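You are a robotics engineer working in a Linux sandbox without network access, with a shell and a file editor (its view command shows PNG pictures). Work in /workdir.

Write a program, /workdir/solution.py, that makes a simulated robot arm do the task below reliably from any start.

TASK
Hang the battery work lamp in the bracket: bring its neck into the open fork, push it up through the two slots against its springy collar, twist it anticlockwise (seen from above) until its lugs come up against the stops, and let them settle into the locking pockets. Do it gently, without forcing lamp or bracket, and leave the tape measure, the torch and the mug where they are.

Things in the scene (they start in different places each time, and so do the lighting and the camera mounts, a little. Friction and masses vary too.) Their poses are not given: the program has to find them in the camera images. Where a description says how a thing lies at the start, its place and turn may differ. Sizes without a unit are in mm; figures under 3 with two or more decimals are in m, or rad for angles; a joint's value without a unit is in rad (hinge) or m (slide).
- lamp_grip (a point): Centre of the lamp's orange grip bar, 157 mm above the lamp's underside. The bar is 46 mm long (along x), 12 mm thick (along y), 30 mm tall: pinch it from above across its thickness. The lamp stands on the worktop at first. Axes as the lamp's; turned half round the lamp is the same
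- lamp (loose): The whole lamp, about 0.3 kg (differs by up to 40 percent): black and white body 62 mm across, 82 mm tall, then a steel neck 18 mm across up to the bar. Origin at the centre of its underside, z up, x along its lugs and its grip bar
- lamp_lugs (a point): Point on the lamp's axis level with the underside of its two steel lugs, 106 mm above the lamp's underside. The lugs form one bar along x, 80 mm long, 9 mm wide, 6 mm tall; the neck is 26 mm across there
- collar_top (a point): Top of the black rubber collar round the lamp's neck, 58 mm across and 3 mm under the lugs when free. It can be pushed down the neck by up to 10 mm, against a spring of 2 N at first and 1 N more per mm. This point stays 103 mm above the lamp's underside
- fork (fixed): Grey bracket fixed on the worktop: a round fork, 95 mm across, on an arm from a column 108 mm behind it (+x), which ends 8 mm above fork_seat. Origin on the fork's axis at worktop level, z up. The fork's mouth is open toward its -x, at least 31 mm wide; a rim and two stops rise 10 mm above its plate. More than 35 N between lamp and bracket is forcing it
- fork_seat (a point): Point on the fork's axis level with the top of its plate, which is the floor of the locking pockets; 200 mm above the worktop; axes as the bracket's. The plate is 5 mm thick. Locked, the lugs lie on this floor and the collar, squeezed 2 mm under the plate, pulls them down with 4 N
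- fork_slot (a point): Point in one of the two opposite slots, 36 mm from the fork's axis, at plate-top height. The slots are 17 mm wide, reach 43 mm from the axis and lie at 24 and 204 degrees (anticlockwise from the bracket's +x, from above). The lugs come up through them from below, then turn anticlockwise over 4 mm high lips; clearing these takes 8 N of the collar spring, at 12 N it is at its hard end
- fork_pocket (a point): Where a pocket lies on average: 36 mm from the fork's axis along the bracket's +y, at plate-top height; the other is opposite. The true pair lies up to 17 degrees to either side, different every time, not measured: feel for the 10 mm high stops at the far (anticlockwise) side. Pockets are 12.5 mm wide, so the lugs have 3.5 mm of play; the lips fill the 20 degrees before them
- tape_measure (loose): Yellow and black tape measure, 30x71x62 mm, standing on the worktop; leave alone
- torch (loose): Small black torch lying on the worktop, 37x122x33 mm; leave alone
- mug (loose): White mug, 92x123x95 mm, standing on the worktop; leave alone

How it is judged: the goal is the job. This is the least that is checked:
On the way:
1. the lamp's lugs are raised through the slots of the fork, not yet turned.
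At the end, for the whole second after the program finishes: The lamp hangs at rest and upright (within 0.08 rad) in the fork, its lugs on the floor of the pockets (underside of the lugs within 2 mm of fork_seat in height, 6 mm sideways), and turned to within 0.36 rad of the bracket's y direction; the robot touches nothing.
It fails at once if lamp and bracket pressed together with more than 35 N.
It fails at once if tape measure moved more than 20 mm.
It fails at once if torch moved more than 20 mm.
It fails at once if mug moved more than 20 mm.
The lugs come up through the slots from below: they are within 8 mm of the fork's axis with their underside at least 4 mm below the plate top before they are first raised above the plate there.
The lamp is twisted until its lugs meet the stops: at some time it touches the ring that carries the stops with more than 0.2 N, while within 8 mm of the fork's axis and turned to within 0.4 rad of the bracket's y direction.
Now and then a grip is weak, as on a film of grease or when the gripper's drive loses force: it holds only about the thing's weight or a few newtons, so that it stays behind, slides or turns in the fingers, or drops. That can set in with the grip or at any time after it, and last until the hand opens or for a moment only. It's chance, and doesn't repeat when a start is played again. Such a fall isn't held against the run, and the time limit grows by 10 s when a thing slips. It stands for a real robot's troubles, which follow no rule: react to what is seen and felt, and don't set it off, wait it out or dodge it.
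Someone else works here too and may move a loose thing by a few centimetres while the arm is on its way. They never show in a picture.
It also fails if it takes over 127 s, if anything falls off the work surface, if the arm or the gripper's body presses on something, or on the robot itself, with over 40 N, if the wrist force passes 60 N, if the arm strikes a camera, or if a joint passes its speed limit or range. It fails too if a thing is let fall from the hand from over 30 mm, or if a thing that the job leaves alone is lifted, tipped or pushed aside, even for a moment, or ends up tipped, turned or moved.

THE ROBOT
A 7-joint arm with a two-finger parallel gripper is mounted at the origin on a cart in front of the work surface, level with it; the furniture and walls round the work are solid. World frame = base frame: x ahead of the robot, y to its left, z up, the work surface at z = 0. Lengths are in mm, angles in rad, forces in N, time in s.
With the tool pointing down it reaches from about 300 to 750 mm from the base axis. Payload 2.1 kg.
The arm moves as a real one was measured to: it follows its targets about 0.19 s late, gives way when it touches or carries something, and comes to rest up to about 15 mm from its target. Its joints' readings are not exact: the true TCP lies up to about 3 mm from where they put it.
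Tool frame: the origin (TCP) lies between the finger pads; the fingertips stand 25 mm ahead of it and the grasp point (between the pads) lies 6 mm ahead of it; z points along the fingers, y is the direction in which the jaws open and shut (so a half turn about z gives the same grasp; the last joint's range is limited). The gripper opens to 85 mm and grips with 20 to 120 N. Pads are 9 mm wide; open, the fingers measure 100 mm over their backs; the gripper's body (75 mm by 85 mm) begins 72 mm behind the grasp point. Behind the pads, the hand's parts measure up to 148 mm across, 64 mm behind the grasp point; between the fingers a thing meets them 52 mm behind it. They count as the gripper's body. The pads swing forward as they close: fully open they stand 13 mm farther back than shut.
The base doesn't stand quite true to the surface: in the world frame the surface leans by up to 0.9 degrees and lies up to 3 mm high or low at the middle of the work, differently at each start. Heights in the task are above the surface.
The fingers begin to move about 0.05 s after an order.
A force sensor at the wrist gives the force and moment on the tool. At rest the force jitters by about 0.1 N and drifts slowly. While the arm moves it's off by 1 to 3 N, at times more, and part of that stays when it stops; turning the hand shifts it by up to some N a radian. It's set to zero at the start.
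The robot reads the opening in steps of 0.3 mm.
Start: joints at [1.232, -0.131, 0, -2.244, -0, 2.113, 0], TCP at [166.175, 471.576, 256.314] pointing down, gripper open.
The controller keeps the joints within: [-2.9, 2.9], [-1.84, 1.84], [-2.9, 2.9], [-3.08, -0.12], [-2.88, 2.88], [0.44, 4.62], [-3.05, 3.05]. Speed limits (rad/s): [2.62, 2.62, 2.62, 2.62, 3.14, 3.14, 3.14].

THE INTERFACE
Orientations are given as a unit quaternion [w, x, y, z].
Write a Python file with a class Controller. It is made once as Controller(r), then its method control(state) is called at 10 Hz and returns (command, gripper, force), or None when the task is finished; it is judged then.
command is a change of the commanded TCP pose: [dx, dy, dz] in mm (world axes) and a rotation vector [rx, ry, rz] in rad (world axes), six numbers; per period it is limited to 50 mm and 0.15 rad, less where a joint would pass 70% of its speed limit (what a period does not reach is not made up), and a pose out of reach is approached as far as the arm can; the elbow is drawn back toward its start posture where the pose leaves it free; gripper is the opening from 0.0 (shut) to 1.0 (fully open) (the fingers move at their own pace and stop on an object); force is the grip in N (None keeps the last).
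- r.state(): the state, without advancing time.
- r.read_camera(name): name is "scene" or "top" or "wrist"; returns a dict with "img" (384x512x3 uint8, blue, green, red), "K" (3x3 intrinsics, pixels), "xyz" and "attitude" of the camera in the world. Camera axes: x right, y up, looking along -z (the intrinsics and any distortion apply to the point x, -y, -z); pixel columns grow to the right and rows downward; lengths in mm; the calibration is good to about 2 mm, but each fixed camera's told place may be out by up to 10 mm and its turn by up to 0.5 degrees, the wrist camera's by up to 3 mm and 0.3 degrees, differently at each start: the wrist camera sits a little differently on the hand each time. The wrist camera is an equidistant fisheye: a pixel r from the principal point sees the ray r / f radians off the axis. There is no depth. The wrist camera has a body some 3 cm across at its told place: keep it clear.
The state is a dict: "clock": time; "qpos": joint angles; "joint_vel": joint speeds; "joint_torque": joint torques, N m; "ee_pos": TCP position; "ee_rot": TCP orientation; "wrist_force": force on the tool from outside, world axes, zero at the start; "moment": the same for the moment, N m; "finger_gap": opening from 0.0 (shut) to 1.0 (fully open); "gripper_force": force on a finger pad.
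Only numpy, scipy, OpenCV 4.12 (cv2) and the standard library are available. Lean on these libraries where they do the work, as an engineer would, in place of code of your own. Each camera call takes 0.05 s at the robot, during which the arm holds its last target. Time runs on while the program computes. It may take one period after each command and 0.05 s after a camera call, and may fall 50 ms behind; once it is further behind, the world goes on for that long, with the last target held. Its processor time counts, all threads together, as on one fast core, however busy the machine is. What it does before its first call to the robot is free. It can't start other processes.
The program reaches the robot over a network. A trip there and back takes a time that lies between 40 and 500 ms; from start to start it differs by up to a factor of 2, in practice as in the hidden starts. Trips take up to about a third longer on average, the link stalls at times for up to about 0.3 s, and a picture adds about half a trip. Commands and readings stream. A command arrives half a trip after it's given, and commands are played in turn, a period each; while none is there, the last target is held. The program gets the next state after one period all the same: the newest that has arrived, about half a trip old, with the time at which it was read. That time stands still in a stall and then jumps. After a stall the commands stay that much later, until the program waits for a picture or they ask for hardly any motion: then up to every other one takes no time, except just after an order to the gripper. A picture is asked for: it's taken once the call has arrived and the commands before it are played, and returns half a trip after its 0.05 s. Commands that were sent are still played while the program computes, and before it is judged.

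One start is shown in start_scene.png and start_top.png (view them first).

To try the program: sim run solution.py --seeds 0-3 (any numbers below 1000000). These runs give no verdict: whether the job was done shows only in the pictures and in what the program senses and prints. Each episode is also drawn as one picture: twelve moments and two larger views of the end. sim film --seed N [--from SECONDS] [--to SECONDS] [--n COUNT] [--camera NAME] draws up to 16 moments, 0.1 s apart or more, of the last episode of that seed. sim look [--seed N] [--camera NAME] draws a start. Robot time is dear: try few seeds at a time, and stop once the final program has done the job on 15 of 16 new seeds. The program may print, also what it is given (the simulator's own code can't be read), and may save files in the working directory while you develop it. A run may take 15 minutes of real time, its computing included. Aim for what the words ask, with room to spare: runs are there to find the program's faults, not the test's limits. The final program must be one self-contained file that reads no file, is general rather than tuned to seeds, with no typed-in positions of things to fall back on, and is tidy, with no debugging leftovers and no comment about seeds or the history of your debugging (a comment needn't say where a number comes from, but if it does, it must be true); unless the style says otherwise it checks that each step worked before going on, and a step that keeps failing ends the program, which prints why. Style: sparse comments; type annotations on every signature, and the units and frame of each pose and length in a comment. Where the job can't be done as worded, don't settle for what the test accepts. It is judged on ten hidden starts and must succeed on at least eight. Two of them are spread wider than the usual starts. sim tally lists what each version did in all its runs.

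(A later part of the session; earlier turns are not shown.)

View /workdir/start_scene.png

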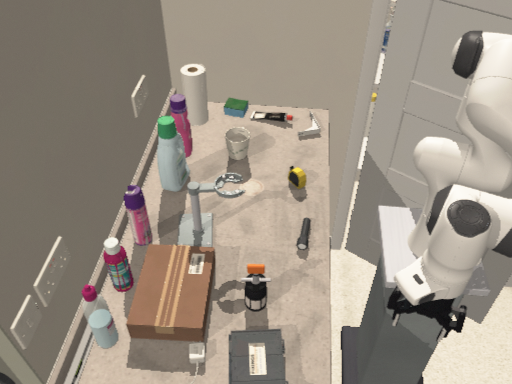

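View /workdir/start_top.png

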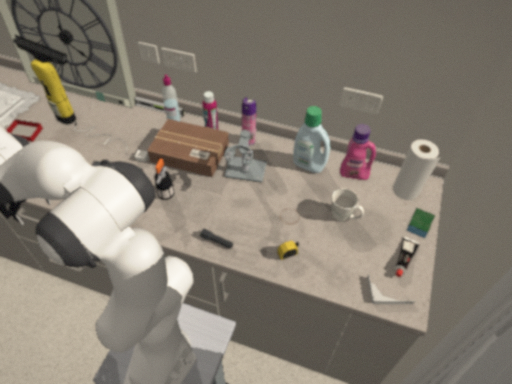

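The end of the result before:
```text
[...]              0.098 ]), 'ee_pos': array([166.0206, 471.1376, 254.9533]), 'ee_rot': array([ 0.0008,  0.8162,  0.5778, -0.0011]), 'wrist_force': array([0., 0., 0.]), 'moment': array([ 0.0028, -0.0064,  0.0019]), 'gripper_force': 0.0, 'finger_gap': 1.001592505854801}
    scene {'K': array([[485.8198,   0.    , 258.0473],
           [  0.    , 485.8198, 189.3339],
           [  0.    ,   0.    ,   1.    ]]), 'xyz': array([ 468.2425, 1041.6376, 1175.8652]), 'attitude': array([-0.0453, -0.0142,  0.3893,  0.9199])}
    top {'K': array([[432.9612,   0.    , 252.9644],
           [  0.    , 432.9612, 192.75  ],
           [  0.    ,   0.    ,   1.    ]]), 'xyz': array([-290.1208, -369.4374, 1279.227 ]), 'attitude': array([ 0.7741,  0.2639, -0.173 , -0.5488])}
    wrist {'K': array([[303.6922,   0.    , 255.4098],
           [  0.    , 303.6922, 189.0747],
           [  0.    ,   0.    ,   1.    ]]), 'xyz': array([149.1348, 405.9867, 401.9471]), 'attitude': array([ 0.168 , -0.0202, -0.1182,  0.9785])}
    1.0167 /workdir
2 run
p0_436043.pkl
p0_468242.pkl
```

```bash
cd /workdir; cat > dev/c.py <<'E'
import numpy as np, pickle, cv2, glob
from scipy.spatial.transform import Rotation as Ro
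np.set_printoptions(precision=3,suppress=True,linewidth=160)
def Q(q): return Ro.from_quat(q,scalar_first=True).as_matrix()
def ray(c,u,v,fish=False):
    K=c['K'];x=(u-K[0,2])/K[0,0];y=(v-K[1,2])/K[1,1]
    if fish:
        r=np.hypot(x,y); d=np.array([x/r*np.sin(r),y/r*np.sin(r),np.cos(r)])
    else: d=np.array([x,y,1.])
    return Q(c['attitude'])@(d*[1,-1,-1])
def hit(c,u,v,z,fish=False):
    d=ray(c,u,v,fish); return c['xyz']+d*(z-c['xyz'][2])/d[2]
E
cat > dev/a.py <<'E'
from c import *
d=pickle.load(open('../data/p0_436043.pkl','rb'))
R=Q(d['st']['ee_rot']);print(R)
print(R.T@(d['wrist']['xyz']-d['st']['ee_pos']));print(R.T@Q(d['wrist']['attitude']))
s=d['scene']
for n,p in dict(lamp=(256,268,172),fork=(229,184,200),col=(195,186,208),torch=(304,235,15),tape=(297,178,30),mug=(237,136,95),box=(214,247,80),box2=(207,330,80),case=(283,331,50),bottle=(166,121,280),b2=(132,190,230),edge=(330,250,0)).items(): print(n,hit(s,*p))
d1=pickle.load(open('../data/p0_468242.pkl','rb'));s=d1['scene']
for n,p in dict(lamp=(237,249,172),fork=(261,181,200),col=(228,177,208)).items(): print(n,hit(s,*p))
cv2.imwrite('../pics/a.png',np.hstack([cv2.resize(x['scene']['img'][140:330,160:320],None,fx=5,fy=5,interpolation=cv2.INTER_CUBIC) for x in (d,d1)]))
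E
cd dev; python3 a.py
```

View /workdir/pics/a.png

```text
[[ 0.332  0.943 -0.001]
 [ 0.943 -0.332 -0.002]
 [-0.003  0.    -1.   ]]
[ -67.448    5.728 -146.813]
[[ 0.001 -0.971 -0.241]
 [-1.    -0.001 -0.   ]
 [-0.     0.241 -0.971]]
lamp [492.443 257.94  172.   ]
fork [586.433 -23.214 200.   ]
col [683.949  -3.032 208.   ]
torch [356.407   8.04   15.   ]
tape [ 376.896 -239.454   30.   ]
mug [ 596.437 -387.08    95.   ]
box [624.124 119.098  80.   ]
box2 [611.363 386.876  80.   ]
case [419.122 364.856  50.   ]
bottle [ 799.302 -220.03   280.   ]
b2 [855.513  42.133 230.   ]
edge [276.07   53.217   0.   ]
lamp [590.608 241.438 172.   ]
fork [549.014   4.082 200.   ]
col [646.234   5.581 208.   ]
```

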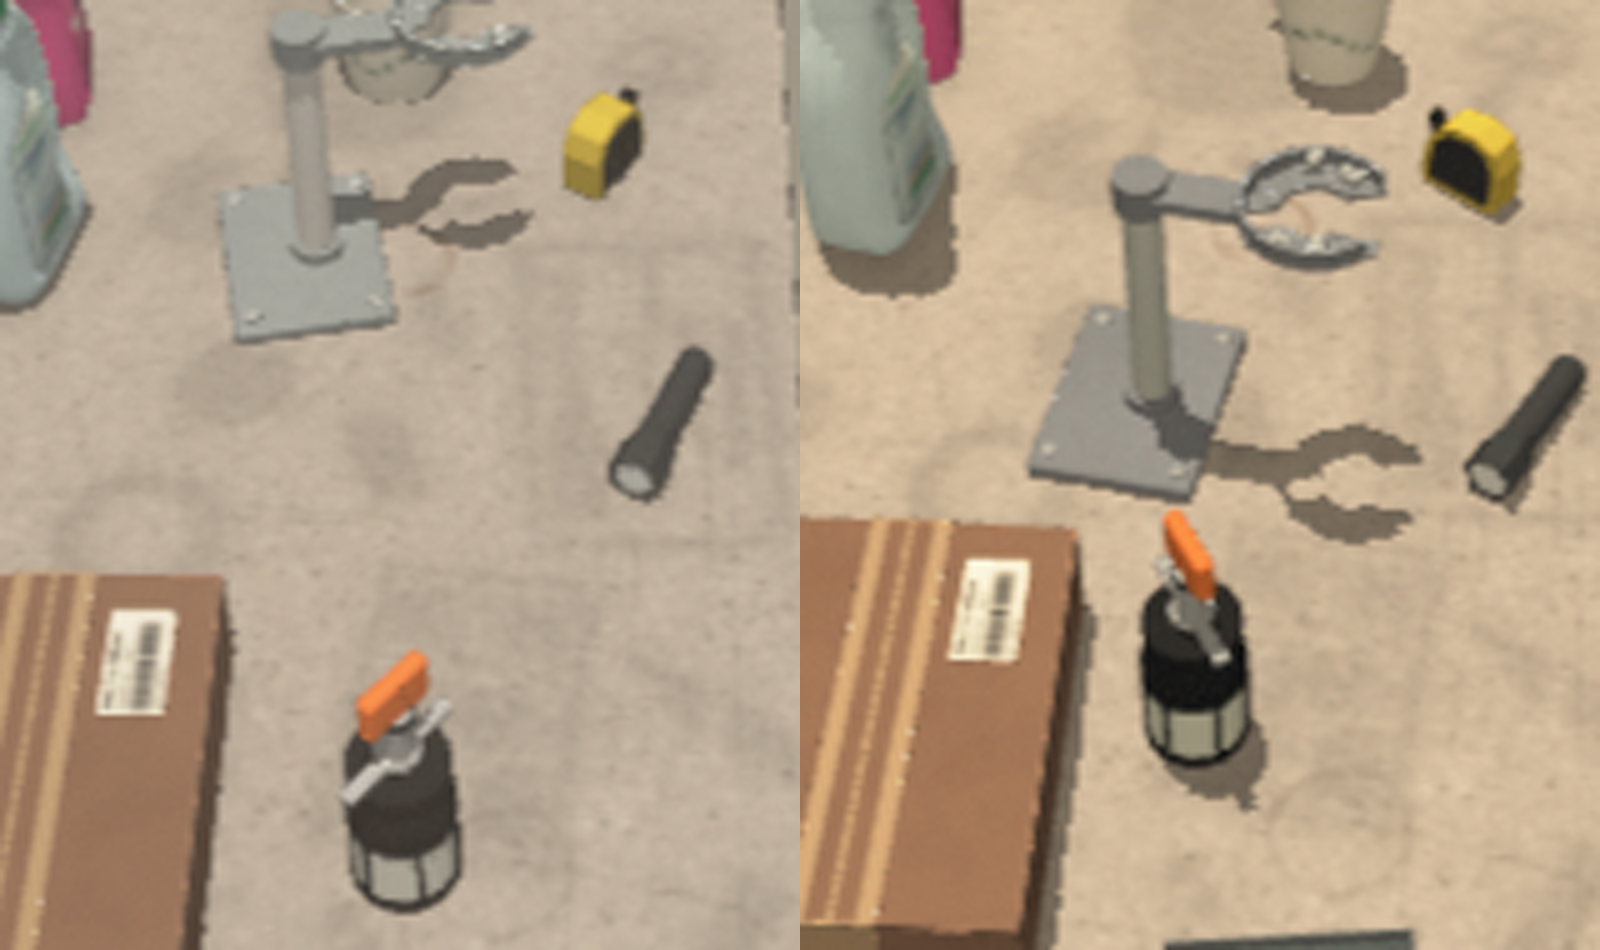

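```bash
cd /workdir; cat > dev/p1.py <<'E'
import numpy as np, pickle, sys
from scipy.spatial.transform import Rotation as Ro
def Q(q): return Ro.from_quat(q,scalar_first=True)
def hit(c,u,v,z):
    K=c['K'];d=Q(c['attitude']).apply([(u-K[0,2])/K[0,0],-(v-K[1,2])/K[1,1],-1]); return c['xyz']+d*(z-c['xyz'][2])/d[2]
def down(y): return Ro.from_euler('z',y)*Ro.from_euler('x',np.pi)
class Controller:
    def __init__(s,r):
        s.r=r; s.g=s.run(); s.log=[]; s.pics=[]
    def control(s,st):
        s.st=st
        try: return next(s.g)
        except StopIteration:
            pickle.dump((s.log,s.pics),open('/workdir/data/p1_%d.pkl'%s.id,'wb'))
    def step(s,p,R):
        d=np.r_[p-s.p,(R*s.R.inv()).as_rotvec()]; s.p=np.array(p,float); s.R=R
        s.log.append((s.st,s.p,R.as_quat(scalar_first=True)))
        yield d,1.0,None
    def go(s,p,y,v=200,wait=8):
        p0,R0=s.p,s.R; rv=(down(y)*R0.inv()).as_rotvec(); p=np.array(p,float)
        n=int(max(np.linalg.norm(p-p0)/v,np.linalg.norm(rv)/0.8)*10)+3
        for i in range(1,n+1):
            a=(1-np.cos(np.pi*i/n))/2
            yield from s.step(p0+a*(p-p0),Ro.from_rotvec(rv*a)*R0)
        for i in range(wait): yield from s.step(s.p,s.R)
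    def snap(s,n='wrist'):
        c=s.r.read_camera(n); c['st']=s.r.state(); c['name']=n; s.pics.append(c); return c
    def run(s):
        s.p=s.st['ee_pos']; s.R=Q(s.st['ee_rot'])
        c=s.snap('scene'); s.snap('top')
        s.id=0 if c['xyz'][0]<450 else 1
        L,F=[(hit(c,238.6,277,165),hit(c,252,143,203)),(hit(c,237,249,172),hit(c,261,181,203))][s.id]
        print(L,F)
        def over(P,y,z,off): return [P[0]+off*np.cos(y),P[1]+off*np.sin(y),z]
        for P,y,z,off in [(L,.5,290,20),(L,.5,225,0),(F,0,290,20),(F,0,255,40),(F,.42,255,0),(F,1.5,260,30),(F,-1.2,260,30),(F,.42,255,-70)]:
            yield from s.go(over(P,y,z,off),y); s.snap()
        if s.id==0:
          for ax in range(3):
            for sg in (1,-1):
                for i in range(20): yield from s.step(s.p+np.eye(3)[ax]*sg*1.,s.R)
                for i in range(5): yield from s.step(s.p,s.R)
E
sim run dev/p1.py --seeds 0-1
cat > dev/a.py <<'E'
from c import *
for k in (0,1):
    log,pics=pickle.load(open(f'../data/p1_{k}.pkl','rb'))
    im=[p['img'] for p in pics[2:]]+[pics[0]['img']]
    cv2.imwrite(f'../pics/a{k}.png',np.vstack([np.hstack(im[i:i+3]) for i in (0,3,6)]))
log,pics=pickle.load(open(f'../data/p1_0.pkl','rb'))
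for p in pics[2:]:
    R=Q(p['st']['ee_rot']);print(R.T@(p['xyz']-p['st']['ee_pos']),Ro.from_matrix(R.T@Q(p['attitude'])).as_rotvec())
np.set_printoptions(precision=1)
for i,(st,p,q) in enumerate(log):
    if i%2==0: print(i,'%.2f'%st['clock'],p,st['ee_pos']-p,1e3*Ro.from_matrix(Q(st['ee_rot'])@Q(q).T).as_rotvec(),st['wrist_force'],(st['moment']*1e3).round())
E
cd dev; python3 a.py
```

View /workdir/pics/a0.png

View /workdir/pics/a1.png

```text
seed 0: ran (41.46 s)
  peaks (forces smoothed over 0.04 s; joint_speed as a share of its limit): {'wrist_N': 1.0, 'joint_speed': 0.36}
  printed:
    [535.74810604 282.64142464 165.        ] [ 529.23335832 -214.04250718  203.        ]
seed 1: ran (25.12 s)
  peaks (forces smoothed over 0.04 s; joint_speed as a share of its limit): {'wrist_N': 1.01, 'joint_speed': 0.36}
  printed:
    [590.60755865 241.43849223 172.        ] [548.76580482   7.2718819  203.        ]
seed 0 drawn, picture: /workdir/pics/film_4_0.png
seed 1 drawn, picture: /workdir/pics/film_4_1.png
2 run
[ -67.537    5.674 -146.909] [ 2.093 -2.09  -0.253]
[ -67.469    5.733 -146.894] [ 2.093 -2.091 -0.254]
[ -67.503    5.652 -146.905] [ 2.093 -2.091 -0.254]
[ -67.485    5.762 -146.952] [ 2.093 -2.091 -0.254]
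[ -67.431    5.703 -146.843] [ 2.094 -2.091 -0.255]
[ -67.45     5.726 -146.816] [ 2.094 -2.091 -0.255]
[ -67.415    5.774 -146.806] [ 2.093 -2.091 -0.255]
[ -67.409    5.695 -146.811] [ 2.094 -2.091 -0.255]
0 0.00 [167.7 470.4 255.1] [-1.7  0.8 -0.1] [-0.   0.   3.1] [0. 0. 0.] [-2. -1. -3.]
2 0.82 [180.8 464.3 256.3] [-14.7   6.8  -1.3] [-0.1  0.1 27.9] [-0.1 -0.2 -0.1] [-8. -3.  0.]
4 1.00 [206.  452.6 258.6] [-40.   18.5  -3.6] [-0.2  0.2 75.6] [ 0.   0.  -0.1] [0. 9. 2.]
6 1.23 [241.8 436.1 261.8] [-70.2  33.   -6.9] [  0.    1.3 131.2] [-0.4  0.3 -0. ] [19. 60.  3.]
8 1.43 [285.6 415.9 265.8] [-93.6  45.3 -10.8] [  1.2   4.1 169.7] [-0.4  0.3 -1.1] [31. 35.  6.]
10 1.61 [334.4 393.4 270.2] [-115.5   55.6  -15.3] [  2.8   7.1 204.2] [0.  1.3 0.3] [15. -6. -1.]
12 1.82 [384.9 370.  274.8] [-127.7   60.6  -17.7] [  7.2   4.1 222.8] [-0.2  0.6 -0.1] [18. 36. -8.]
14 2.00 [433.8 347.4 279.2] [-136.5   63.6  -16.1] [ 17.5  -3.4 239.6] [ 0.  -0.1  0.1] [-3. 18.  2.]
16 2.18 [477.5 327.2 283.1] [-135.4   60.6  -13.7] [ 22.7  -8.9 237. ] [-0.8  0.2 -0.4] [-28.  16.  -8.]
18 2.41 [513.3 310.7 286.4] [-114.7   48.9  -11.6] [ 17.5 -16.6 200.2] [ 1.1 -0.1 -0.4] [-22.   8.  -7.]
20 2.59 [538.6 299.  288.7] [-95.8  38.3 -10.3] [  6.3 -24.1 168.2] [-0.2 -0.4 -0. ] [-5. -5. -2.]
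22 2.80 [551.6 293.  289.9] [-65.7  23.6  -7.8] [  0.3 -26.  111.4] [ 1.5 -0.4 -1. ] [  1. -13.  -1.]
24 3.01 [553.3 292.2 290. ] [-33.6   9.1  -5.4] [ -2.1 -25.2  50.9] [-0.1 -1.4  0.1] [ 13. -22.  -8.]
26 3.22 [553.3 292.2 290. ] [-10.6  -0.7  -4.1] [ -4.7 -24.3  10.8] [ 0.8 -1.1  0.4] [ 19. -27.  -4.]
28 3.42 [553.3 292.2 290. ] [-0.2 -4.5 -3.8] [ -7.5 -23.8  -4.3] [ 0.5 -0.5 -0.1] [ 13. -26.  -8.]
30 3.62 [553.3 292.2 290. ] [ 0.7 -2.7 -3.7] [ -5.9 -21.9  -2.5] [ 0.2 -0.2 -0.5] [37.  8.  4.]
32 3.80 [552.1 291.6 285.6] [ 1.4 -0.7  0.9] [ -3.1 -20.3  -0.5] [ 0.5 -0.3 -0.3] [42. 10. -6.]
34 4.41 [544.5 287.4 257.5] [ 9.   4.2 28.8] [  3.2 -16.8  -0. ] [ 0.6 -0.1 -0.1] [ 27. -10.  -7.]
36 4.59 [536.9 283.3 229.4] [16.5  8.6 56.6] [  3.4 -16.2   0.4] [ 0.6 -0.2 -0.2] [14.  8. -5.]
38 4.80 [535.7 282.6 225. ] [12.5  7.  48.9] [-3.1 -0.   0.7] [ 0.4 -0.4  0.3] [ 40. -34.   1.]
40 5.00 [535.7 282.6 225. ] [ 5.2  2.9 18.8] [-7.3  9.7 -0.1] [ 1.  -0.7 -0.4] [ 35. -31.  -4.]
42 5.20 [535.7 282.6 225. ] [-0.6  0.1 -1.5] [-8.8 15.1  0.1] [ 0.  -1.  -1.2] [16. -5.  6.]
44 5.41 [535.7 282.6 225. ] [-1.   0.4 -3.6] [-6.3 14.9  0.4] [ 0.5 -0.  -0.2] [ 32. -45.  -2.]
46 5.59 [535.8 281.1 225.2] [-1.   2.2 -3.9] [-4.3 15.1  1.9] [ 0.2 -0.3 -0.1] [ 25. -47.   4.]
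48 6.19 [536.1 268.7 226.8] [-1.5 15.1 -5.8] [-0.5 17.1 14.6] [ 0.6 -0.3 -0.4] [ 29. -55.  -7.]
50 6.38 [536.8 244.6 230. ] [-2.  39.  -8.9] [-0.1 17.2 38.5] [ 0.6 -0.2 -0.2] [ 42. -47.  -6.]
52 6.58 [537.7 209.9 234.5] [ -0.7  69.1 -13.4] [-0.  17.1 65.4] [ 0.2  0.1 -0.1] [ 81. -54.  -1.]
54 6.78 [538.9 166.4 240.2] [  1.1  97.2 -17.9] [-1.3 18.  86.5] [ 0.3 -0.1 -0.4] [ 65. -53.  -1.]
56 6.97 [540.3 116.3 246.8] [  1.7 120.1 -20.6] [ -1.9  18.6 101.1] [0.6 0.3 0.3] [ 91. -47.  -8.]
58 7.18 [541.7  62.1 253.9] [  2.7 133.1 -21.5] [ -1.4  17.6 113. ] [0.2 0.6 0.5] [ 66. -57.  -7.]
60 7.38 [543.2   6.5 261.1] [  3.6 140.3 -22.1] [  0.   14.4 121.1] [ 0.7 -0.   0.2] [ 50. -64.  -7.]
62 7.59 [544.7 -47.7 268.2] [  4.5 138.8 -21.9] [  1.8   7.6 120.6] [ 0.7 -0.3 -0.5] [ 41. -52.  -9.]
64 7.78 [546.1 -97.8 274.8] [  5.5 137.5 -22.1] [  2.9  -1.8 120.3] [ 0.5 -0.1 -0.1] [ 26. -39.  -9.]
66 7.98 [ 547.3 -141.3  280.5] [  5.3 123.5 -21.5] [  3.4 -11.6 107.3] [-0.2 -1.1  0.1] [ 13. -43.  -8.]
68 8.19 [ 548.2 -176.   285. ] [  1.2 105.  -21. ] [  2.5 -14.1  89.7] [0.6 0.1 0.1] [  2. -31.  -8.]
70 8.38 [ 548.9 -200.1  288.2] [ -2.7  84.1 -14.8] [ -0.3 -18.8  70.2] [ 0.  -1.2  0.8] [ 16. -15.  -0.]
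72 8.57 [ 549.2 -212.5  289.8] [-4.7 57.7 -8.9] [ -7.2 -20.3  46. ] [ 0.8 -1.4 -0.8] [  2. -10. -10.]
74 8.78 [ 549.2 -214.   290. ] [-4.4 26.7 -5.6] [-16.2 -16.4  17.3] [ 2.  -0.9 -0. ] [ 18. -20.  -5.]
76 8.98 [ 549.2 -214.   290. ] [-3.5  6.4 -4.2] [-19.3 -13.3  -2.6] [ 0.5 -1.6  0.6] [ 26. -42. -10.]
78 9.19 [ 549.2 -214.   290. ] [-2.3 -1.8 -3.5] [-20.3 -11.5 -10.8] [ 0.7 -1.4  0.1] [ 30. -44. -12.]
80 9.38 [ 549.2 -214.   290. ] [-1.2 -0.8 -3.5] [-18.9 -11.3  -8.5] [ 1.1 -0.6  0. ] [ 66. -55.  -7.]
82 9.59 [ 551.1 -214.   286.7] [-2.5  0.3 -0.1] [-16.9 -11.9  -6.7] [ 0.9 -0.8 -0.1] [ 60. -41.  -3.]
84 10.19 [ 562.3 -214.   267.1] [-13.5   0.3  19.2] [-13.5 -13.   -6.9] [ 1.  -0.8  0.2] [ 43. -38.  -9.]
86 10.37 [ 569.2 -214.   255. ] [-20.3   0.6  31. ] [-13.1 -12.6  -6.4] [ 0.6 -1.2  0.2] [ 46. -32. -15.]
88 10.59 [ 569.2 -214.   255. ] [-19.2   2.2  22. ] [-10.2   1.5  -2.8] [ 0.8 -0.6  0.6] [ 50. -34. -18.]
90 10.78 [ 569.2 -214.   255. ] [-13.1   2.9   6.3] [-9.5 12.8  1. ] [ 0.2 -1.2  0.1] [ 52. -70. -10.]
92 10.97 [ 569.2 -214.   255. ] [-8.1  2.4 -4.4] [-9.7 19.2  3.1] [ 1.1 -0.5 -0.8] [ 52. -91.  -8.]
94 11.19 [ 569.2 -214.   255. ] [-6.2  1.3 -3.6] [-8.9 15.8  2.4] [ 0.4 -0.6 -0.3] [ 34. -71.  -8.]
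96 11.78 [ 563.4 -214.   255. ] [ 0.5  1.7 -3.1] [ -4.9  12.6 -58.7] [ 0.7 -0.7 -0.2] [ 38. -69.  -7.]
98 11.97 [ 549.2 -214.   255. ] [14.7  1.7 -3.1] [  -5.6   12.2 -207.2] [ 0.7 -1.1 -0.4] [ 35. -73.  -7.]
100 12.18 [ 535.1 -214.   255. ] [29.   2.1 -3.2] [  -5.2   11.7 -336.9] [ 0.8 -0.7 -0.5] [ 44. -70. -14.]
102 12.35 [ 529.2 -214.   255. ] [32.2  0.7 -4.3] [  -2.1   14.5 -311.1] [ 1.6 -0.1 -0.2] [  33. -110.   -6.]
104 12.57 [ 529.2 -214.   255. ] [19.2 -0.9 -5.7] [   6.4   19.7 -157.6] [ 0.7  0.8 -0.3] [ 12. -69.  -4.]
106 12.75 [ 529.2 -214.   255. ] [ 8.2 -0.5 -4.1] [ 11.9  17.8 -60.2] [-0.3 -0.6  0.5] [ 16. -34.  -8.]
108 12.96 [ 529.2 -214.   255. ] [ 3.4  1.4 -2.8] [ 14.1  14.8 -24.4] [ 0.7 -0.6  0.4] [  5. -43.  -4.]
110 13.17 [ 529.2 -214.   255. ] [ 3.2  2.7 -3.4] [ 14.8  14.4 -18. ] [ 0.7 -0.2  0.2] [ 18. -58.  -5.]
112 13.78 [ 529.3 -212.9  255.2] [ 3.1  1.6 -3.9] [ 15.7  14.2 -58.1] [ 0.5 -0.5 -0. ] [  2. -45. -12.]
114 13.97 [ 529.5 -209.7  255.7] [ 2.9 -1.6 -4.5] [  14.9   15.1 -174.9] [ 0.3 -0.5  0.3] [  2. -49.  -3.]
116 14.18 [ 529.9 -204.8  256.5] [ 2.8 -5.8 -5.3] [  14.1   16.2 -326.7] [ 0.5 -0.3  0.1] [ -1. -40. -13.]
118 14.38 [ 530.3 -199.1  257.5] [ 3.2 -9.3 -6.2] [  13.9   17.1 -450.2] [ 0.6 -1.  -0.1] [ -3. -49.  -9.]
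120 14.55 [ 530.7 -193.4  258.5] [  3.5 -11.6  -6.9] [  14.1   17.6 -541.8] [ 0.6 -0.3 -0.2] [-13. -32.  -9.]
122 14.77 [ 531.  -188.5  259.3] [  4.  -10.6  -6.8] [  15.5   16.7 -519.3] [0.5 0.3 0.7] [ -7. -27.  -6.]
124 14.97 [ 531.3 -185.3  259.8] [ 4.5 -7.9 -6.4] [  17.2   15.2 -432.1] [-0.3  0.   0.4] [-17. -10.   1.]
126 15.17 [ 531.4 -184.1  260. ] [ 4.9 -3.5 -5.7] [  18.7   13.3 -281.4] [-0.7  0.7  0. ] [-31.   3.   0.]
128 15.38 [ 531.4 -184.1  260. ] [ 5.2  1.  -5.1] [  19.7   11.4 -121.7] [-0.3 -0.4 -0. ] [-40.   2.   5.]
130 15.55 [ 531.4 -184.1  260. ] [ 5.2  2.8 -4.8] [ 20.1  10.6 -51. ] [-0.4 -0.5 -0.4] [-41.  -1.   3.]
132 15.78 [ 531.4 -184.1  260. ] [ 5.1  3.2 -4.8] [ 20.   10.5 -22.4] [-0.   0.3 -0.3] [-43. -20.  -1.]
134 15.97 [ 531.4 -184.1  260. ] [ 5.   3.2 -4.9] [ 19.9  10.7 -18.5] [-0.1  0.3 -0.2] [-38. -15.  -2.]
136 16.57 [ 531.4 -184.6  260. ] [ 4.9  3.6 -4.9] [19.9 10.5  2.9] [-0.   0.5 -0.1] [-34. -12.  -6.]
138 16.76 [ 531.6 -185.9  260. ] [ 4.7  4.9 -4.9] [20.3  9.9 63.8] [-0.2  0.4 -0.1] [-36. -12.   2.]
140 16.93 [ 531.9 -188.   260. ] [ 4.4  6.9 -4.9] [ 20.7   8.9 163. ] [ 0.1  0.2 -0. ] [-31. -22.   4.]
142 17.17 [ 532.4 -190.9  260. ] [ 3.4  8.3 -4.9] [ 21.2   7.7 265.8] [-0.4  0.2  0.4] [-45. -10.   6.]
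144 17.37 [ 532.9 -194.5  260. ] [ 2.4 10.6 -4.9] [ 21.6   6.8 353.2] [-0.2 -0.  -0.4] [-37. -15.   2.]
146 17.56 [ 533.5 -198.6  260. ] [ 1.3 13.3 -4.9] [ 21.9   5.8 434.5] [-0.5  0.6 -1.1] [-35.  -8.   4.]
148 17.77 [ 534.2 -203.2  260. ] [-0.2 15.6 -4.9] [ 22.2   5.1 491.5] [-0.4  0.3 -0.4] [ -6. -12.  12.]
150 17.94 [ 535. -208.  260.] [-1.8 18.  -4.9] [ 22.2   4.3 575.5] [0.2 0.6 0.4] [ -9. -21.  -0.]
152 18.17 [ 535.7 -213.1  260. ] [-3.9 19.  -4.8] [ 21.8   4.  595.3] [ 0.4 -0.1 -0.7] [-10. -31.   6.]
154 18.34 [ 536.5 -218.1  260. ] [-5.2 20.3 -3.8] [ 20.3   2.2 640.5] [ 0.4 -0.4  0.4] [  3. -25.   2.]
156 18.56 [ 537.2 -223.   260. ] [-6.4 20.1 -2.2] [ 17.4  -0.2 620.1] [-0.5 -0.3  1. ] [ 10. -37.  -9.]
158 18.75 [ 537.9 -227.5  260. ] [-7.  20.  -1.3] [ 15.2  -1.9 609.3] [ 0.8 -0.9  0.5] [ 13. -46.  -4.]
160 18.96 [ 538.5 -231.7  260. ] [-6.7 18.8 -1.5] [ 13.6  -2.  561.1] [ 1.  -0.5  0. ] [  3. -67.  -3.]
162 19.13 [ 539.1 -235.2  260. ] [-6.4 17.9 -1.8] [ 12.2  -2.1 532.7] [ 0.3 -1.7  0. ] [ 14. -70. -15.]
164 19.37 [ 539.5 -238.1  260. ] [-5.6 15.4 -2. ] [ 10.2  -2.1 427.4] [ 0.4 -1.6 -0.9] [  2. -80. -15.]
166 19.57 [ 539.8 -240.3  260. ] [-5.  13.5 -2.1] [  8.6  -2.3 345.2] [ 0.9 -1.7 -0.1] [   3. -103.  -17.]
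168 19.76 [ 540.  -241.6  260. ] [-4.3 11.6 -2.2] [  7.4  -2.4 258.8] [ 0.2 -1.7 -0.1] [ -3. -95. -22.]
170 19.96 [ 540.1 -242.   260. ] [-3.5  9.6 -2.4] [  6.5  -2.4 157.7] [ 0.3 -1.8  0.5] [ -4. -97. -13.]
172 20.16 [ 540.1 -242.   260. ] [-3.   7.7 -2.5] [ 6.  -2.6 72.3] [ 0.5 -2.  -0. ] [ -16. -103.  -18.]
174 20.37 [ 540.1 -242.   260. ] [-2.8  6.3 -2.6] [ 5.8 -2.7 24.6] [ 0.1 -2.2  0.2] [-24. -92. -23.]
176 20.53 [ 540.1 -242.   260. ] [-2.9  5.6 -2.6] [ 5.7 -2.8 12.6] [ 0.7 -1.8 -0.1] [ -19. -113.  -19.]
178 20.75 [ 540.1 -242.   260. ] [-3.1  4.9 -2.6] [ 5.7 -2.8  9. ] [ 0.6 -1.8 -0.1] [ -18. -113.  -20.]
180 21.35 [ 538.7 -242.   259.9] [-1.9  4.4 -2.5] [  6.4  -3.  -22.5] [ 0.4 -1.8 -0.1] [  -9. -114.  -22.]
182 21.52 [ 534.7 -242.   259.6] [ 2.1  4.5 -2.2] [   6.6   -2.8 -110.4] [ 0.5 -1.5 -0. ] [ -13. -100.  -19.]
184 21.72 [ 528.2 -242.1  259.2] [ 8.6  4.8 -1.8] [   6.6   -2.2 -248.6] [ 0.6 -1.6 -0. ] [-14. -99. -26.]
186 21.95 [ 519.9 -242.2  258.7] [16.8  4.5 -1.3] [   5.    -1.3 -372.3] [ 0.4 -1.3  0.1] [   3. -103.  -17.]
188 22.15 [ 510.3 -242.2  258. ] [25.2  2.5 -1. ] [   5.3   -0.3 -482.2] [ 0.4 -1.5 -0.4] [  -2. -116.  -22.]
190 22.15 [ 500.2 -242.3  257.3] [35.3  2.5 -0.3] [   5.4    0.3 -702.3] [ 0.4 -1.5 -0.4] [  -2. -116.  -22.]
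192 22.55 [ 490.2 -242.4  256.7] [33.2  0.5 -3.8] [   8.7   13.1 -609.6] [ 0.3 -1.8 -0.8] [ -17. -108.  -24.]
194 22.74 [ 481.1 -242.5  256.1] [34.5  1.2 -2.6] [   9.9   16.5 -641.7] [ 0.6 -1.2  0.9] [   4. -116.  -17.]
196 22.94 [ 473.7 -242.5  255.6] [31.8  1.4 -2.2] [  12.1   18.7 -592.4] [ 0.3 -0.3  0.4] [  10. -103.  -20.]
198 23.15 [ 468.4 -242.6  255.2] [26.5  1.2 -2.4] [  14.3   18.3 -486.6] [ 0.7 -0.3 -0. ] [  8. -84.  -9.]
200 23.33 [ 465.7 -242.6  255. ] [20.9  1.6 -2.7] [  16.4   17.3 -368.6] [ 0.8 -0.3  0.1] [  2. -69.  -2.]
202 23.52 [ 465.3 -242.6  255. ] [13.9  2.2 -3. ] [  18.5   15.9 -220.6] [ 1.   0.1 -0.6] [  5. -56. -11.]
204 23.72 [ 465.3 -242.6  255. ] [ 8.4  2.9 -3.3] [  19.9   14.5 -106.4] [ 0.2 -0.3  0.5] [  0. -51.  -6.]
206 23.93 [ 465.3 -242.6  255. ] [ 4.9  3.3 -3.5] [ 20.7  13.4 -36.7] [ 1.  -0.3 -0.4] [  9. -45.  -8.]
208 24.06 [ 465.3 -242.6  255. ] [ 4.1  3.4 -3.5] [ 20.8  13.  -23.2] [ 0.7 -0.3 -0.5] [ -1. -45.  -3.]
210 24.33 [ 466.3 -242.6  255. ] [ 2.9  3.4 -3.7] [ 20.8  12.9 -17. ] [ 1.  -0.5 -0.1] [ -8. -61.  -4.]
212 25.04 [ 468.3 -242.6  255. ] [ 0.7  3.  -3.7] [ 20.8  12.8 -16.6] [ 0.7 -0.4 -0. ] [  4. -48. -10.]
214 25.27 [ 470.3 -242.6  255. ] [-1.2  3.1 -3.6] [ 20.7  12.7 -16.4] [ 0.7 -0.3  0.1] [  2. -48. -12.]
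216 25.48 [ 472.3 -242.6  255. ] [-2.7  3.6 -3.6] [ 20.2  11.9 -15. ] [ 0.7 -0.2  0. ] [  8. -56.  -6.]
218 25.68 [ 474.3 -242.6  255. ] [-4.   4.2 -3.5] [ 19.6  11.  -13.4] [ 0.5 -0.2 -0.1] [ 13. -47.  -6.]
220 25.87 [ 476.3 -242.6  255. ] [-5.4  4.8 -3.4] [ 19.1  10.1 -12. ] [ 0.6 -0.4  0.2] [ 13. -48.  -3.]
222 26.08 [ 478.3 -242.6  255. ] [-6.7  5.4 -3.3] [ 18.5   9.1 -10.3] [ 0.5 -0.3  0.5] [ 15. -37.  -3.]
224 26.27 [ 480.3 -242.6  255. ] [-8.1  6.  -3.2] [17.9  8.2 -8.8] [ 0.4 -0.6  0.1] [  3. -47.  -8.]
226 26.46 [ 482.3 -242.6  255. ] [-9.4  6.4 -2.8] [17.4  7.2 -7.4] [ 0.4 -0.4  0.1] [  9. -36.  -1.]
228 26.66 [ 484.3 -242.6  255. ] [-10.3   6.7  -1.8] [16.3  5.3 -5.9] [ 0.4 -0.   0.3] [  5. -30.  -1.]
230 26.87 [ 485.3 -242.6  255. ] [-9.6  6.8 -1.4] [15.6  4.1 -4.4] [ 0.  -0.6 -0.2] [ -5. -28.  -2.]
232 26.92 [ 485.3 -242.6  255. ] [-9.1  6.7 -1.4] [15.5  4.  -4. ] [ 0.5 -0.4 -0.2] [  4. -40.   3.]
234 27.27 [ 485.3 -242.6  255. ] [-5.6  6.3 -1.8] [14.9  3.4 -1.7] [ 0.8 -0.1 -0. ] [ 16. -37.  -2.]
236 27.48 [ 483.3 -242.6  255. ] [-2.8  6.1 -1.9] [14.8  3.5 -1.3] [ 0.6 -0.2  0. ] [  9. -44.  -8.]
238 27.68 [ 481.3 -242.6  255. ] [-0.7  6.1 -1.9] [14.8  3.4 -1.4] [ 0.7 -0.1 -0.2] [ 14. -38. -15.]
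240 27.87 [ 479.3 -242.6  255. ] [ 1.2  5.9 -1.9] [14.7  3.3 -1.7] [ 0.6 -0.4 -0.1] [ 18. -44.   2.]
242 28.08 [ 477.3 -242.6  255. ] [ 2.9  5.2 -1.9] [14.7  3.3 -3.2] [ 1.  -0.2 -0.1] [ 18. -29.  -9.]
244 28.27 [ 475.3 -242.6  255. ] [ 4.5  4.5 -1.9] [14.7  3.3 -4.7] [ 0.5 -0.2 -0.2] [ 15. -30.   0.]
246 28.42 [ 473.3 -242.6  255. ] [ 6.3  4.  -1.9] [14.8  3.3 -5.7] [ 0.3 -0.1  0.3] [ 20. -35.  -8.]
248 28.68 [ 471.3 -242.6  255. ] [ 7.8  3.1 -1.9] [14.8  3.3 -7.5] [ 0.9 -0.2  0.2] [ 20. -38. -13.]
250 28.87 [ 469.3 -242.6  255. ] [ 9.3  2.7 -2.2] [15.1  3.9 -8.6] [0.8 0.1 0.1] [ 26. -40.  -7.]
252 29.08 [ 467.3 -242.6  255. ] [10.7  2.6 -2.9] [15.7  5.2 -9.4] [ 0.7 -0.1  0.2] [ 18. -51.  -7.]
254 29.26 [ 465.3 -242.6  255. ] [11.7  2.3 -3.7] [ 16.6   6.8 -10.7] [ 0.5 -0.2 -0.1] [ 11. -42.  -3.]
256 29.47 [ 465.3 -242.6  255. ] [10.2  2.1 -4.4] [ 17.4   8.5 -12.3] [ 0.7 -0.1  0.1] [  6. -44.  -4.]
258 29.68 [ 465.3 -242.6  255. ] [ 8.1  2.2 -4.3] [ 17.8   8.9 -13.9] [ 0.6 -0.2 -0.5] [  7. -57.  -6.]
260 29.88 [ 465.3 -241.6  255. ] [ 6.1  1.5 -4.1] [ 18.1   9.2 -15.3] [ 0.7  0.2 -0.2] [ 15. -38.  -4.]
262 30.07 [ 465.3 -239.6  255. ] [ 4.8 -0.4 -3.9] [ 18.2   9.3 -16. ] [ 0.8 -0.2  0.1] [  7. -44. -10.]
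264 30.15 [ 465.3 -237.6  255. ] [ 4.7 -2.4 -3.9] [ 18.2   9.3 -16.1] [ 0.5 -0.4  0.1] [ 16. -49.  -7.]
266 30.45 [ 465.3 -235.6  255. ] [ 4.4 -3.5 -4.1] [ 18.5   9.9 -14.8] [ 0.8 -0.3 -0.1] [ 14. -48.  -6.]
268 30.68 [ 465.3 -233.6  255. ] [ 4.3 -4.5 -4. ] [ 18.6  10.1 -13.2] [ 0.7 -0.4  0.3] [  6. -48.  -5.]
270 30.83 [ 465.3 -231.6  255. ] [ 4.2 -5.3 -4. ] [ 18.6  10.3 -11.3] [ 1.  -0.1  0.1] [ 17. -53. -10.]
272 31.07 [ 465.3 -229.6  255. ] [ 4.  -5.2 -4. ] [18.7 10.7 -8. ] [ 0.7 -0.5  0.2] [  2. -44. -10.]
274 31.27 [ 465.3 -227.6  255. ] [ 3.7 -5.5 -3.9] [18.8 11.1 -5.2] [ 0.9 -0.1 -0.4] [  4. -56. -11.]
276 31.47 [ 465.3 -225.6  255. ] [ 3.4 -5.9 -3.9] [18.8 11.4 -2.7] [ 0.4 -0.1  0.2] [  5. -50.  -8.]
278 31.68 [ 465.3 -223.6  255. ] [ 3.1 -6.1 -3.9] [18.9 11.8  0. ] [ 0.7 -0.3  0. ] [  4. -43.  -3.]
280 31.82 [ 465.3 -222.6  255. ] [ 2.9 -6.  -3.9] [18.9 12.1  1.8] [ 1.  -0.3  0.3] [ 10. -41.  -2.]
282 32.08 [ 465.3 -222.6  255. ] [ 2.6 -3.9 -3.8] [18.9 12.6  5.1] [ 0.9 -0.2  0.3] [  2. -54. -16.]
284 32.27 [ 465.3 -222.6  255. ] [ 2.3 -2.3 -3.8] [18.9 12.9  6. ] [ 0.6 -0.4 -0.2] [  4. -52.  -5.]
286 32.47 [ 465.3 -224.6  255. ] [ 2.1  0.9 -3.8] [18.8 13.2  6.1] [ 0.6 -0.3  0.2] [ 15. -47.  -5.]
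288 32.67 [ 465.3 -226.6  255. ] [ 1.9  3.  -3.7] [18.8 13.1  6. ] [ 0.7 -0.3 -0.1] [  4. -53.   1.]
290 32.88 [ 465.3 -228.6  255. ] [ 1.9  5.  -3.7] [18.8 13.1  6. ] [ 0.7 -0.4  0.1] [  4. -48.  -9.]
292 33.05 [ 465.3 -230.6  255. ] [ 1.9  7.  -3.7] [18.8 13.1  6. ] [ 0.7 -0.2  0.2] [  0. -47.  -2.]
294 33.27 [ 465.3 -232.6  255. ] [ 2.   9.  -3.7] [18.7 12.9  6. ] [ 0.9 -0.3 -0. ] [ 11. -41.  -7.]
296 33.48 [ 465.3 -234.6  255. ] [ 1.9 10.5 -3.6] [18.5 12.3  5.1] [0.7 0.1 0. ] [ 20. -52.  -0.]
298 33.67 [ 465.3 -236.6  255. ] [ 1.5 11.2 -3.6] [18.4 11.8  2.4] [ 0.8 -0.4  0.2] [  4. -46.  -2.]
300 33.88 [ 465.3 -238.6  255. ] [ 0.9 11.6 -3.5] [18.2 11.2 -1. ] [ 0.8 -0.5  0.1] [ 21. -55. -10.]
302 34.08 [ 465.3 -240.6  255. ] [ 0.3 12.1 -3.5] [18.1 10.6 -4. ] [ 0.6 -0.2  0.1] [ 13. -39.  -7.]
304 34.25 [ 465.3 -242.6  255. ] [-0.2 12.8 -3.4] [17.9 10.1 -6.7] [ 0.5 -0.5  0.1] [ 15. -55. -11.]
306 34.39 [ 465.3 -242.6  255. ] [-0.6 11.7 -3.4] [17.8  9.7 -8.8] [ 0.6 -0.4 -0. ] [  0. -52. -11.]
308 34.67 [ 465.3 -242.6  255. ] [-1.4  9.6 -3.3] [ 17.5   8.8 -13.1] [ 0.7 -0.1  0.4] [ 23. -39.  -9.]
310 34.85 [ 465.3 -242.6  256. ] [-1.8  8.6 -4.3] [ 17.4   8.5 -14.3] [ 0.8 -0.1  0.1] [  1. -47.  -1.]
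312 35.07 [ 465.3 -242.6  258. ] [-1.9  8.4 -6.3] [ 17.4   8.4 -14.4] [ 0.7 -0.3  0.2] [ 10. -52.  -9.]
314 35.27 [ 465.3 -242.6  260. ] [-1.9  8.4 -8.3] [ 17.4   8.4 -14.4] [ 0.6 -0.2  0.1] [  6. -49.  -8.]
316 35.46 [ 465.3 -242.6  262. ] [-1.5  8.2 -9.8] [ 16.9   7.5 -14.4] [ 0.5 -0.4  0.2] [ 12. -43.  -8.]
318 35.67 [ 465.3 -242.6  264. ] [ -0.3   7.6 -10.3] [ 15.4   4.6 -14.5] [ 0.9 -0.5 -0. ] [  2. -42. -11.]
320 35.86 [ 465.3 -242.6  266. ] [  0.7   7.  -11. ] [ 14.1   2.  -14.5] [ 0.2 -0.3  0. ] [ 11. -23.  -3.]
322 36.08 [ 465.3 -242.6  268. ] [  1.9   6.3 -11.4] [ 12.6  -1.1 -14.6] [ 0.6 -0.3  0.5] [ 16. -24.  -6.]
324 36.28 [ 465.3 -242.6  270. ] [  2.9   5.7 -12. ] [ 11.2  -3.8 -14.6] [ 0.6 -0.4 -0.1] [ 23. -35.  -6.]
326 36.48 [ 465.3 -242.6  272. ] [  3.9   5.1 -12.6] [  9.9  -6.5 -14.6] [ 0.9 -0.2 -0.1] [ 18. -28.  -9.]
328 36.65 [ 465.3 -242.6  274. ] [  4.9   4.6 -13.4] [  8.7  -8.9 -14.6] [ 0.4 -0.3 -0.3] [ 27. -17.   1.]
330 36.83 [ 465.3 -242.6  275. ] [  5.8   4.1 -13. ] [  7.4 -11.5 -14.7] [ 0.5 -0.2  0.2] [22. -9. -8.]
332 37.08 [ 465.3 -242.6  275. ] [  6.6   3.6 -11. ] [  6.1 -14.  -14.7] [ 0.6 -0.4  0.1] [ 22. -13.   1.]
334 37.27 [ 465.3 -242.6  275. ] [ 6.6  3.6 -9. ] [  6.  -14.3 -14.7] [ 0.8 -0.6  0.4] [ 18. -16.   4.]
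336 37.47 [ 465.3 -242.6  273. ] [ 6.6  3.5 -5.9] [  5.8 -14.7 -14.7] [ 0.8 -0.2  0.2] [ 17. -20.  -4.]
338 37.68 [ 465.3 -242.6  271. ] [ 6.6  3.5 -3.9] [  5.9 -14.6 -14.7] [ 0.7 -0.5  0.1] [ 10. -18.  -7.]
340 37.87 [ 465.3 -242.6  269. ] [ 6.6  3.5 -1.9] [  5.9 -14.6 -14.8] [ 0.6 -0.6  0. ] [ 13. -19.  -9.]
342 38.04 [ 465.3 -242.6  267. ] [6.5 3.5 0.1] [  5.9 -14.6 -14.8] [ 0.7 -0.5  0.2] [ 10. -14.  -1.]
344 38.26 [ 465.3 -242.6  265. ] [6.5 3.4 2.1] [  5.9 -14.6 -14.8] [ 0.7 -0.3  0. ] [ 17. -11.  -6.]
346 38.48 [ 465.3 -242.6  263. ] [6.4 3.5 3.9] [  6.1 -14.2 -14.9] [ 0.9 -0.6  0.3] [ 12. -14.  -6.]
348 38.67 [ 465.3 -242.6  261. ] [5.5 3.9 4.7] [  7.3 -11.9 -14.9] [ 0.6 -0.3 -0.2] [ 21. -16.  -9.]
350 38.87 [ 465.3 -242.6  259. ] [4.3 4.5 5.2] [  8.7  -9.  -14.9] [ 0.6 -0.3  0.1] [ 26. -18. -11.]
352 39.05 [ 465.3 -242.6  257. ] [3.3 5.  5.8] [ 10.   -6.4 -15. ] [ 0.8 -0.1  0.3] [ 30. -21.  -9.]
354 39.27 [ 465.3 -242.6  255. ] [2.4 5.4 6.1] [ 11.7  -3.2 -15. ] [ 0.5  0.  -0.2] [ 21. -22.  -9.]
356 39.48 [ 465.3 -242.6  255. ] [1.6 5.8 4.2] [ 13.4   0.3 -15. ] [0.3 0.1 0.3] [ 19. -32.  -8.]
358 39.67 [ 465.3 -242.6  255. ] [0.8 6.2 2.4] [ 15.    3.6 -15. ] [ 0.7 -0.   0.4] [ 24. -37. -11.]
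```

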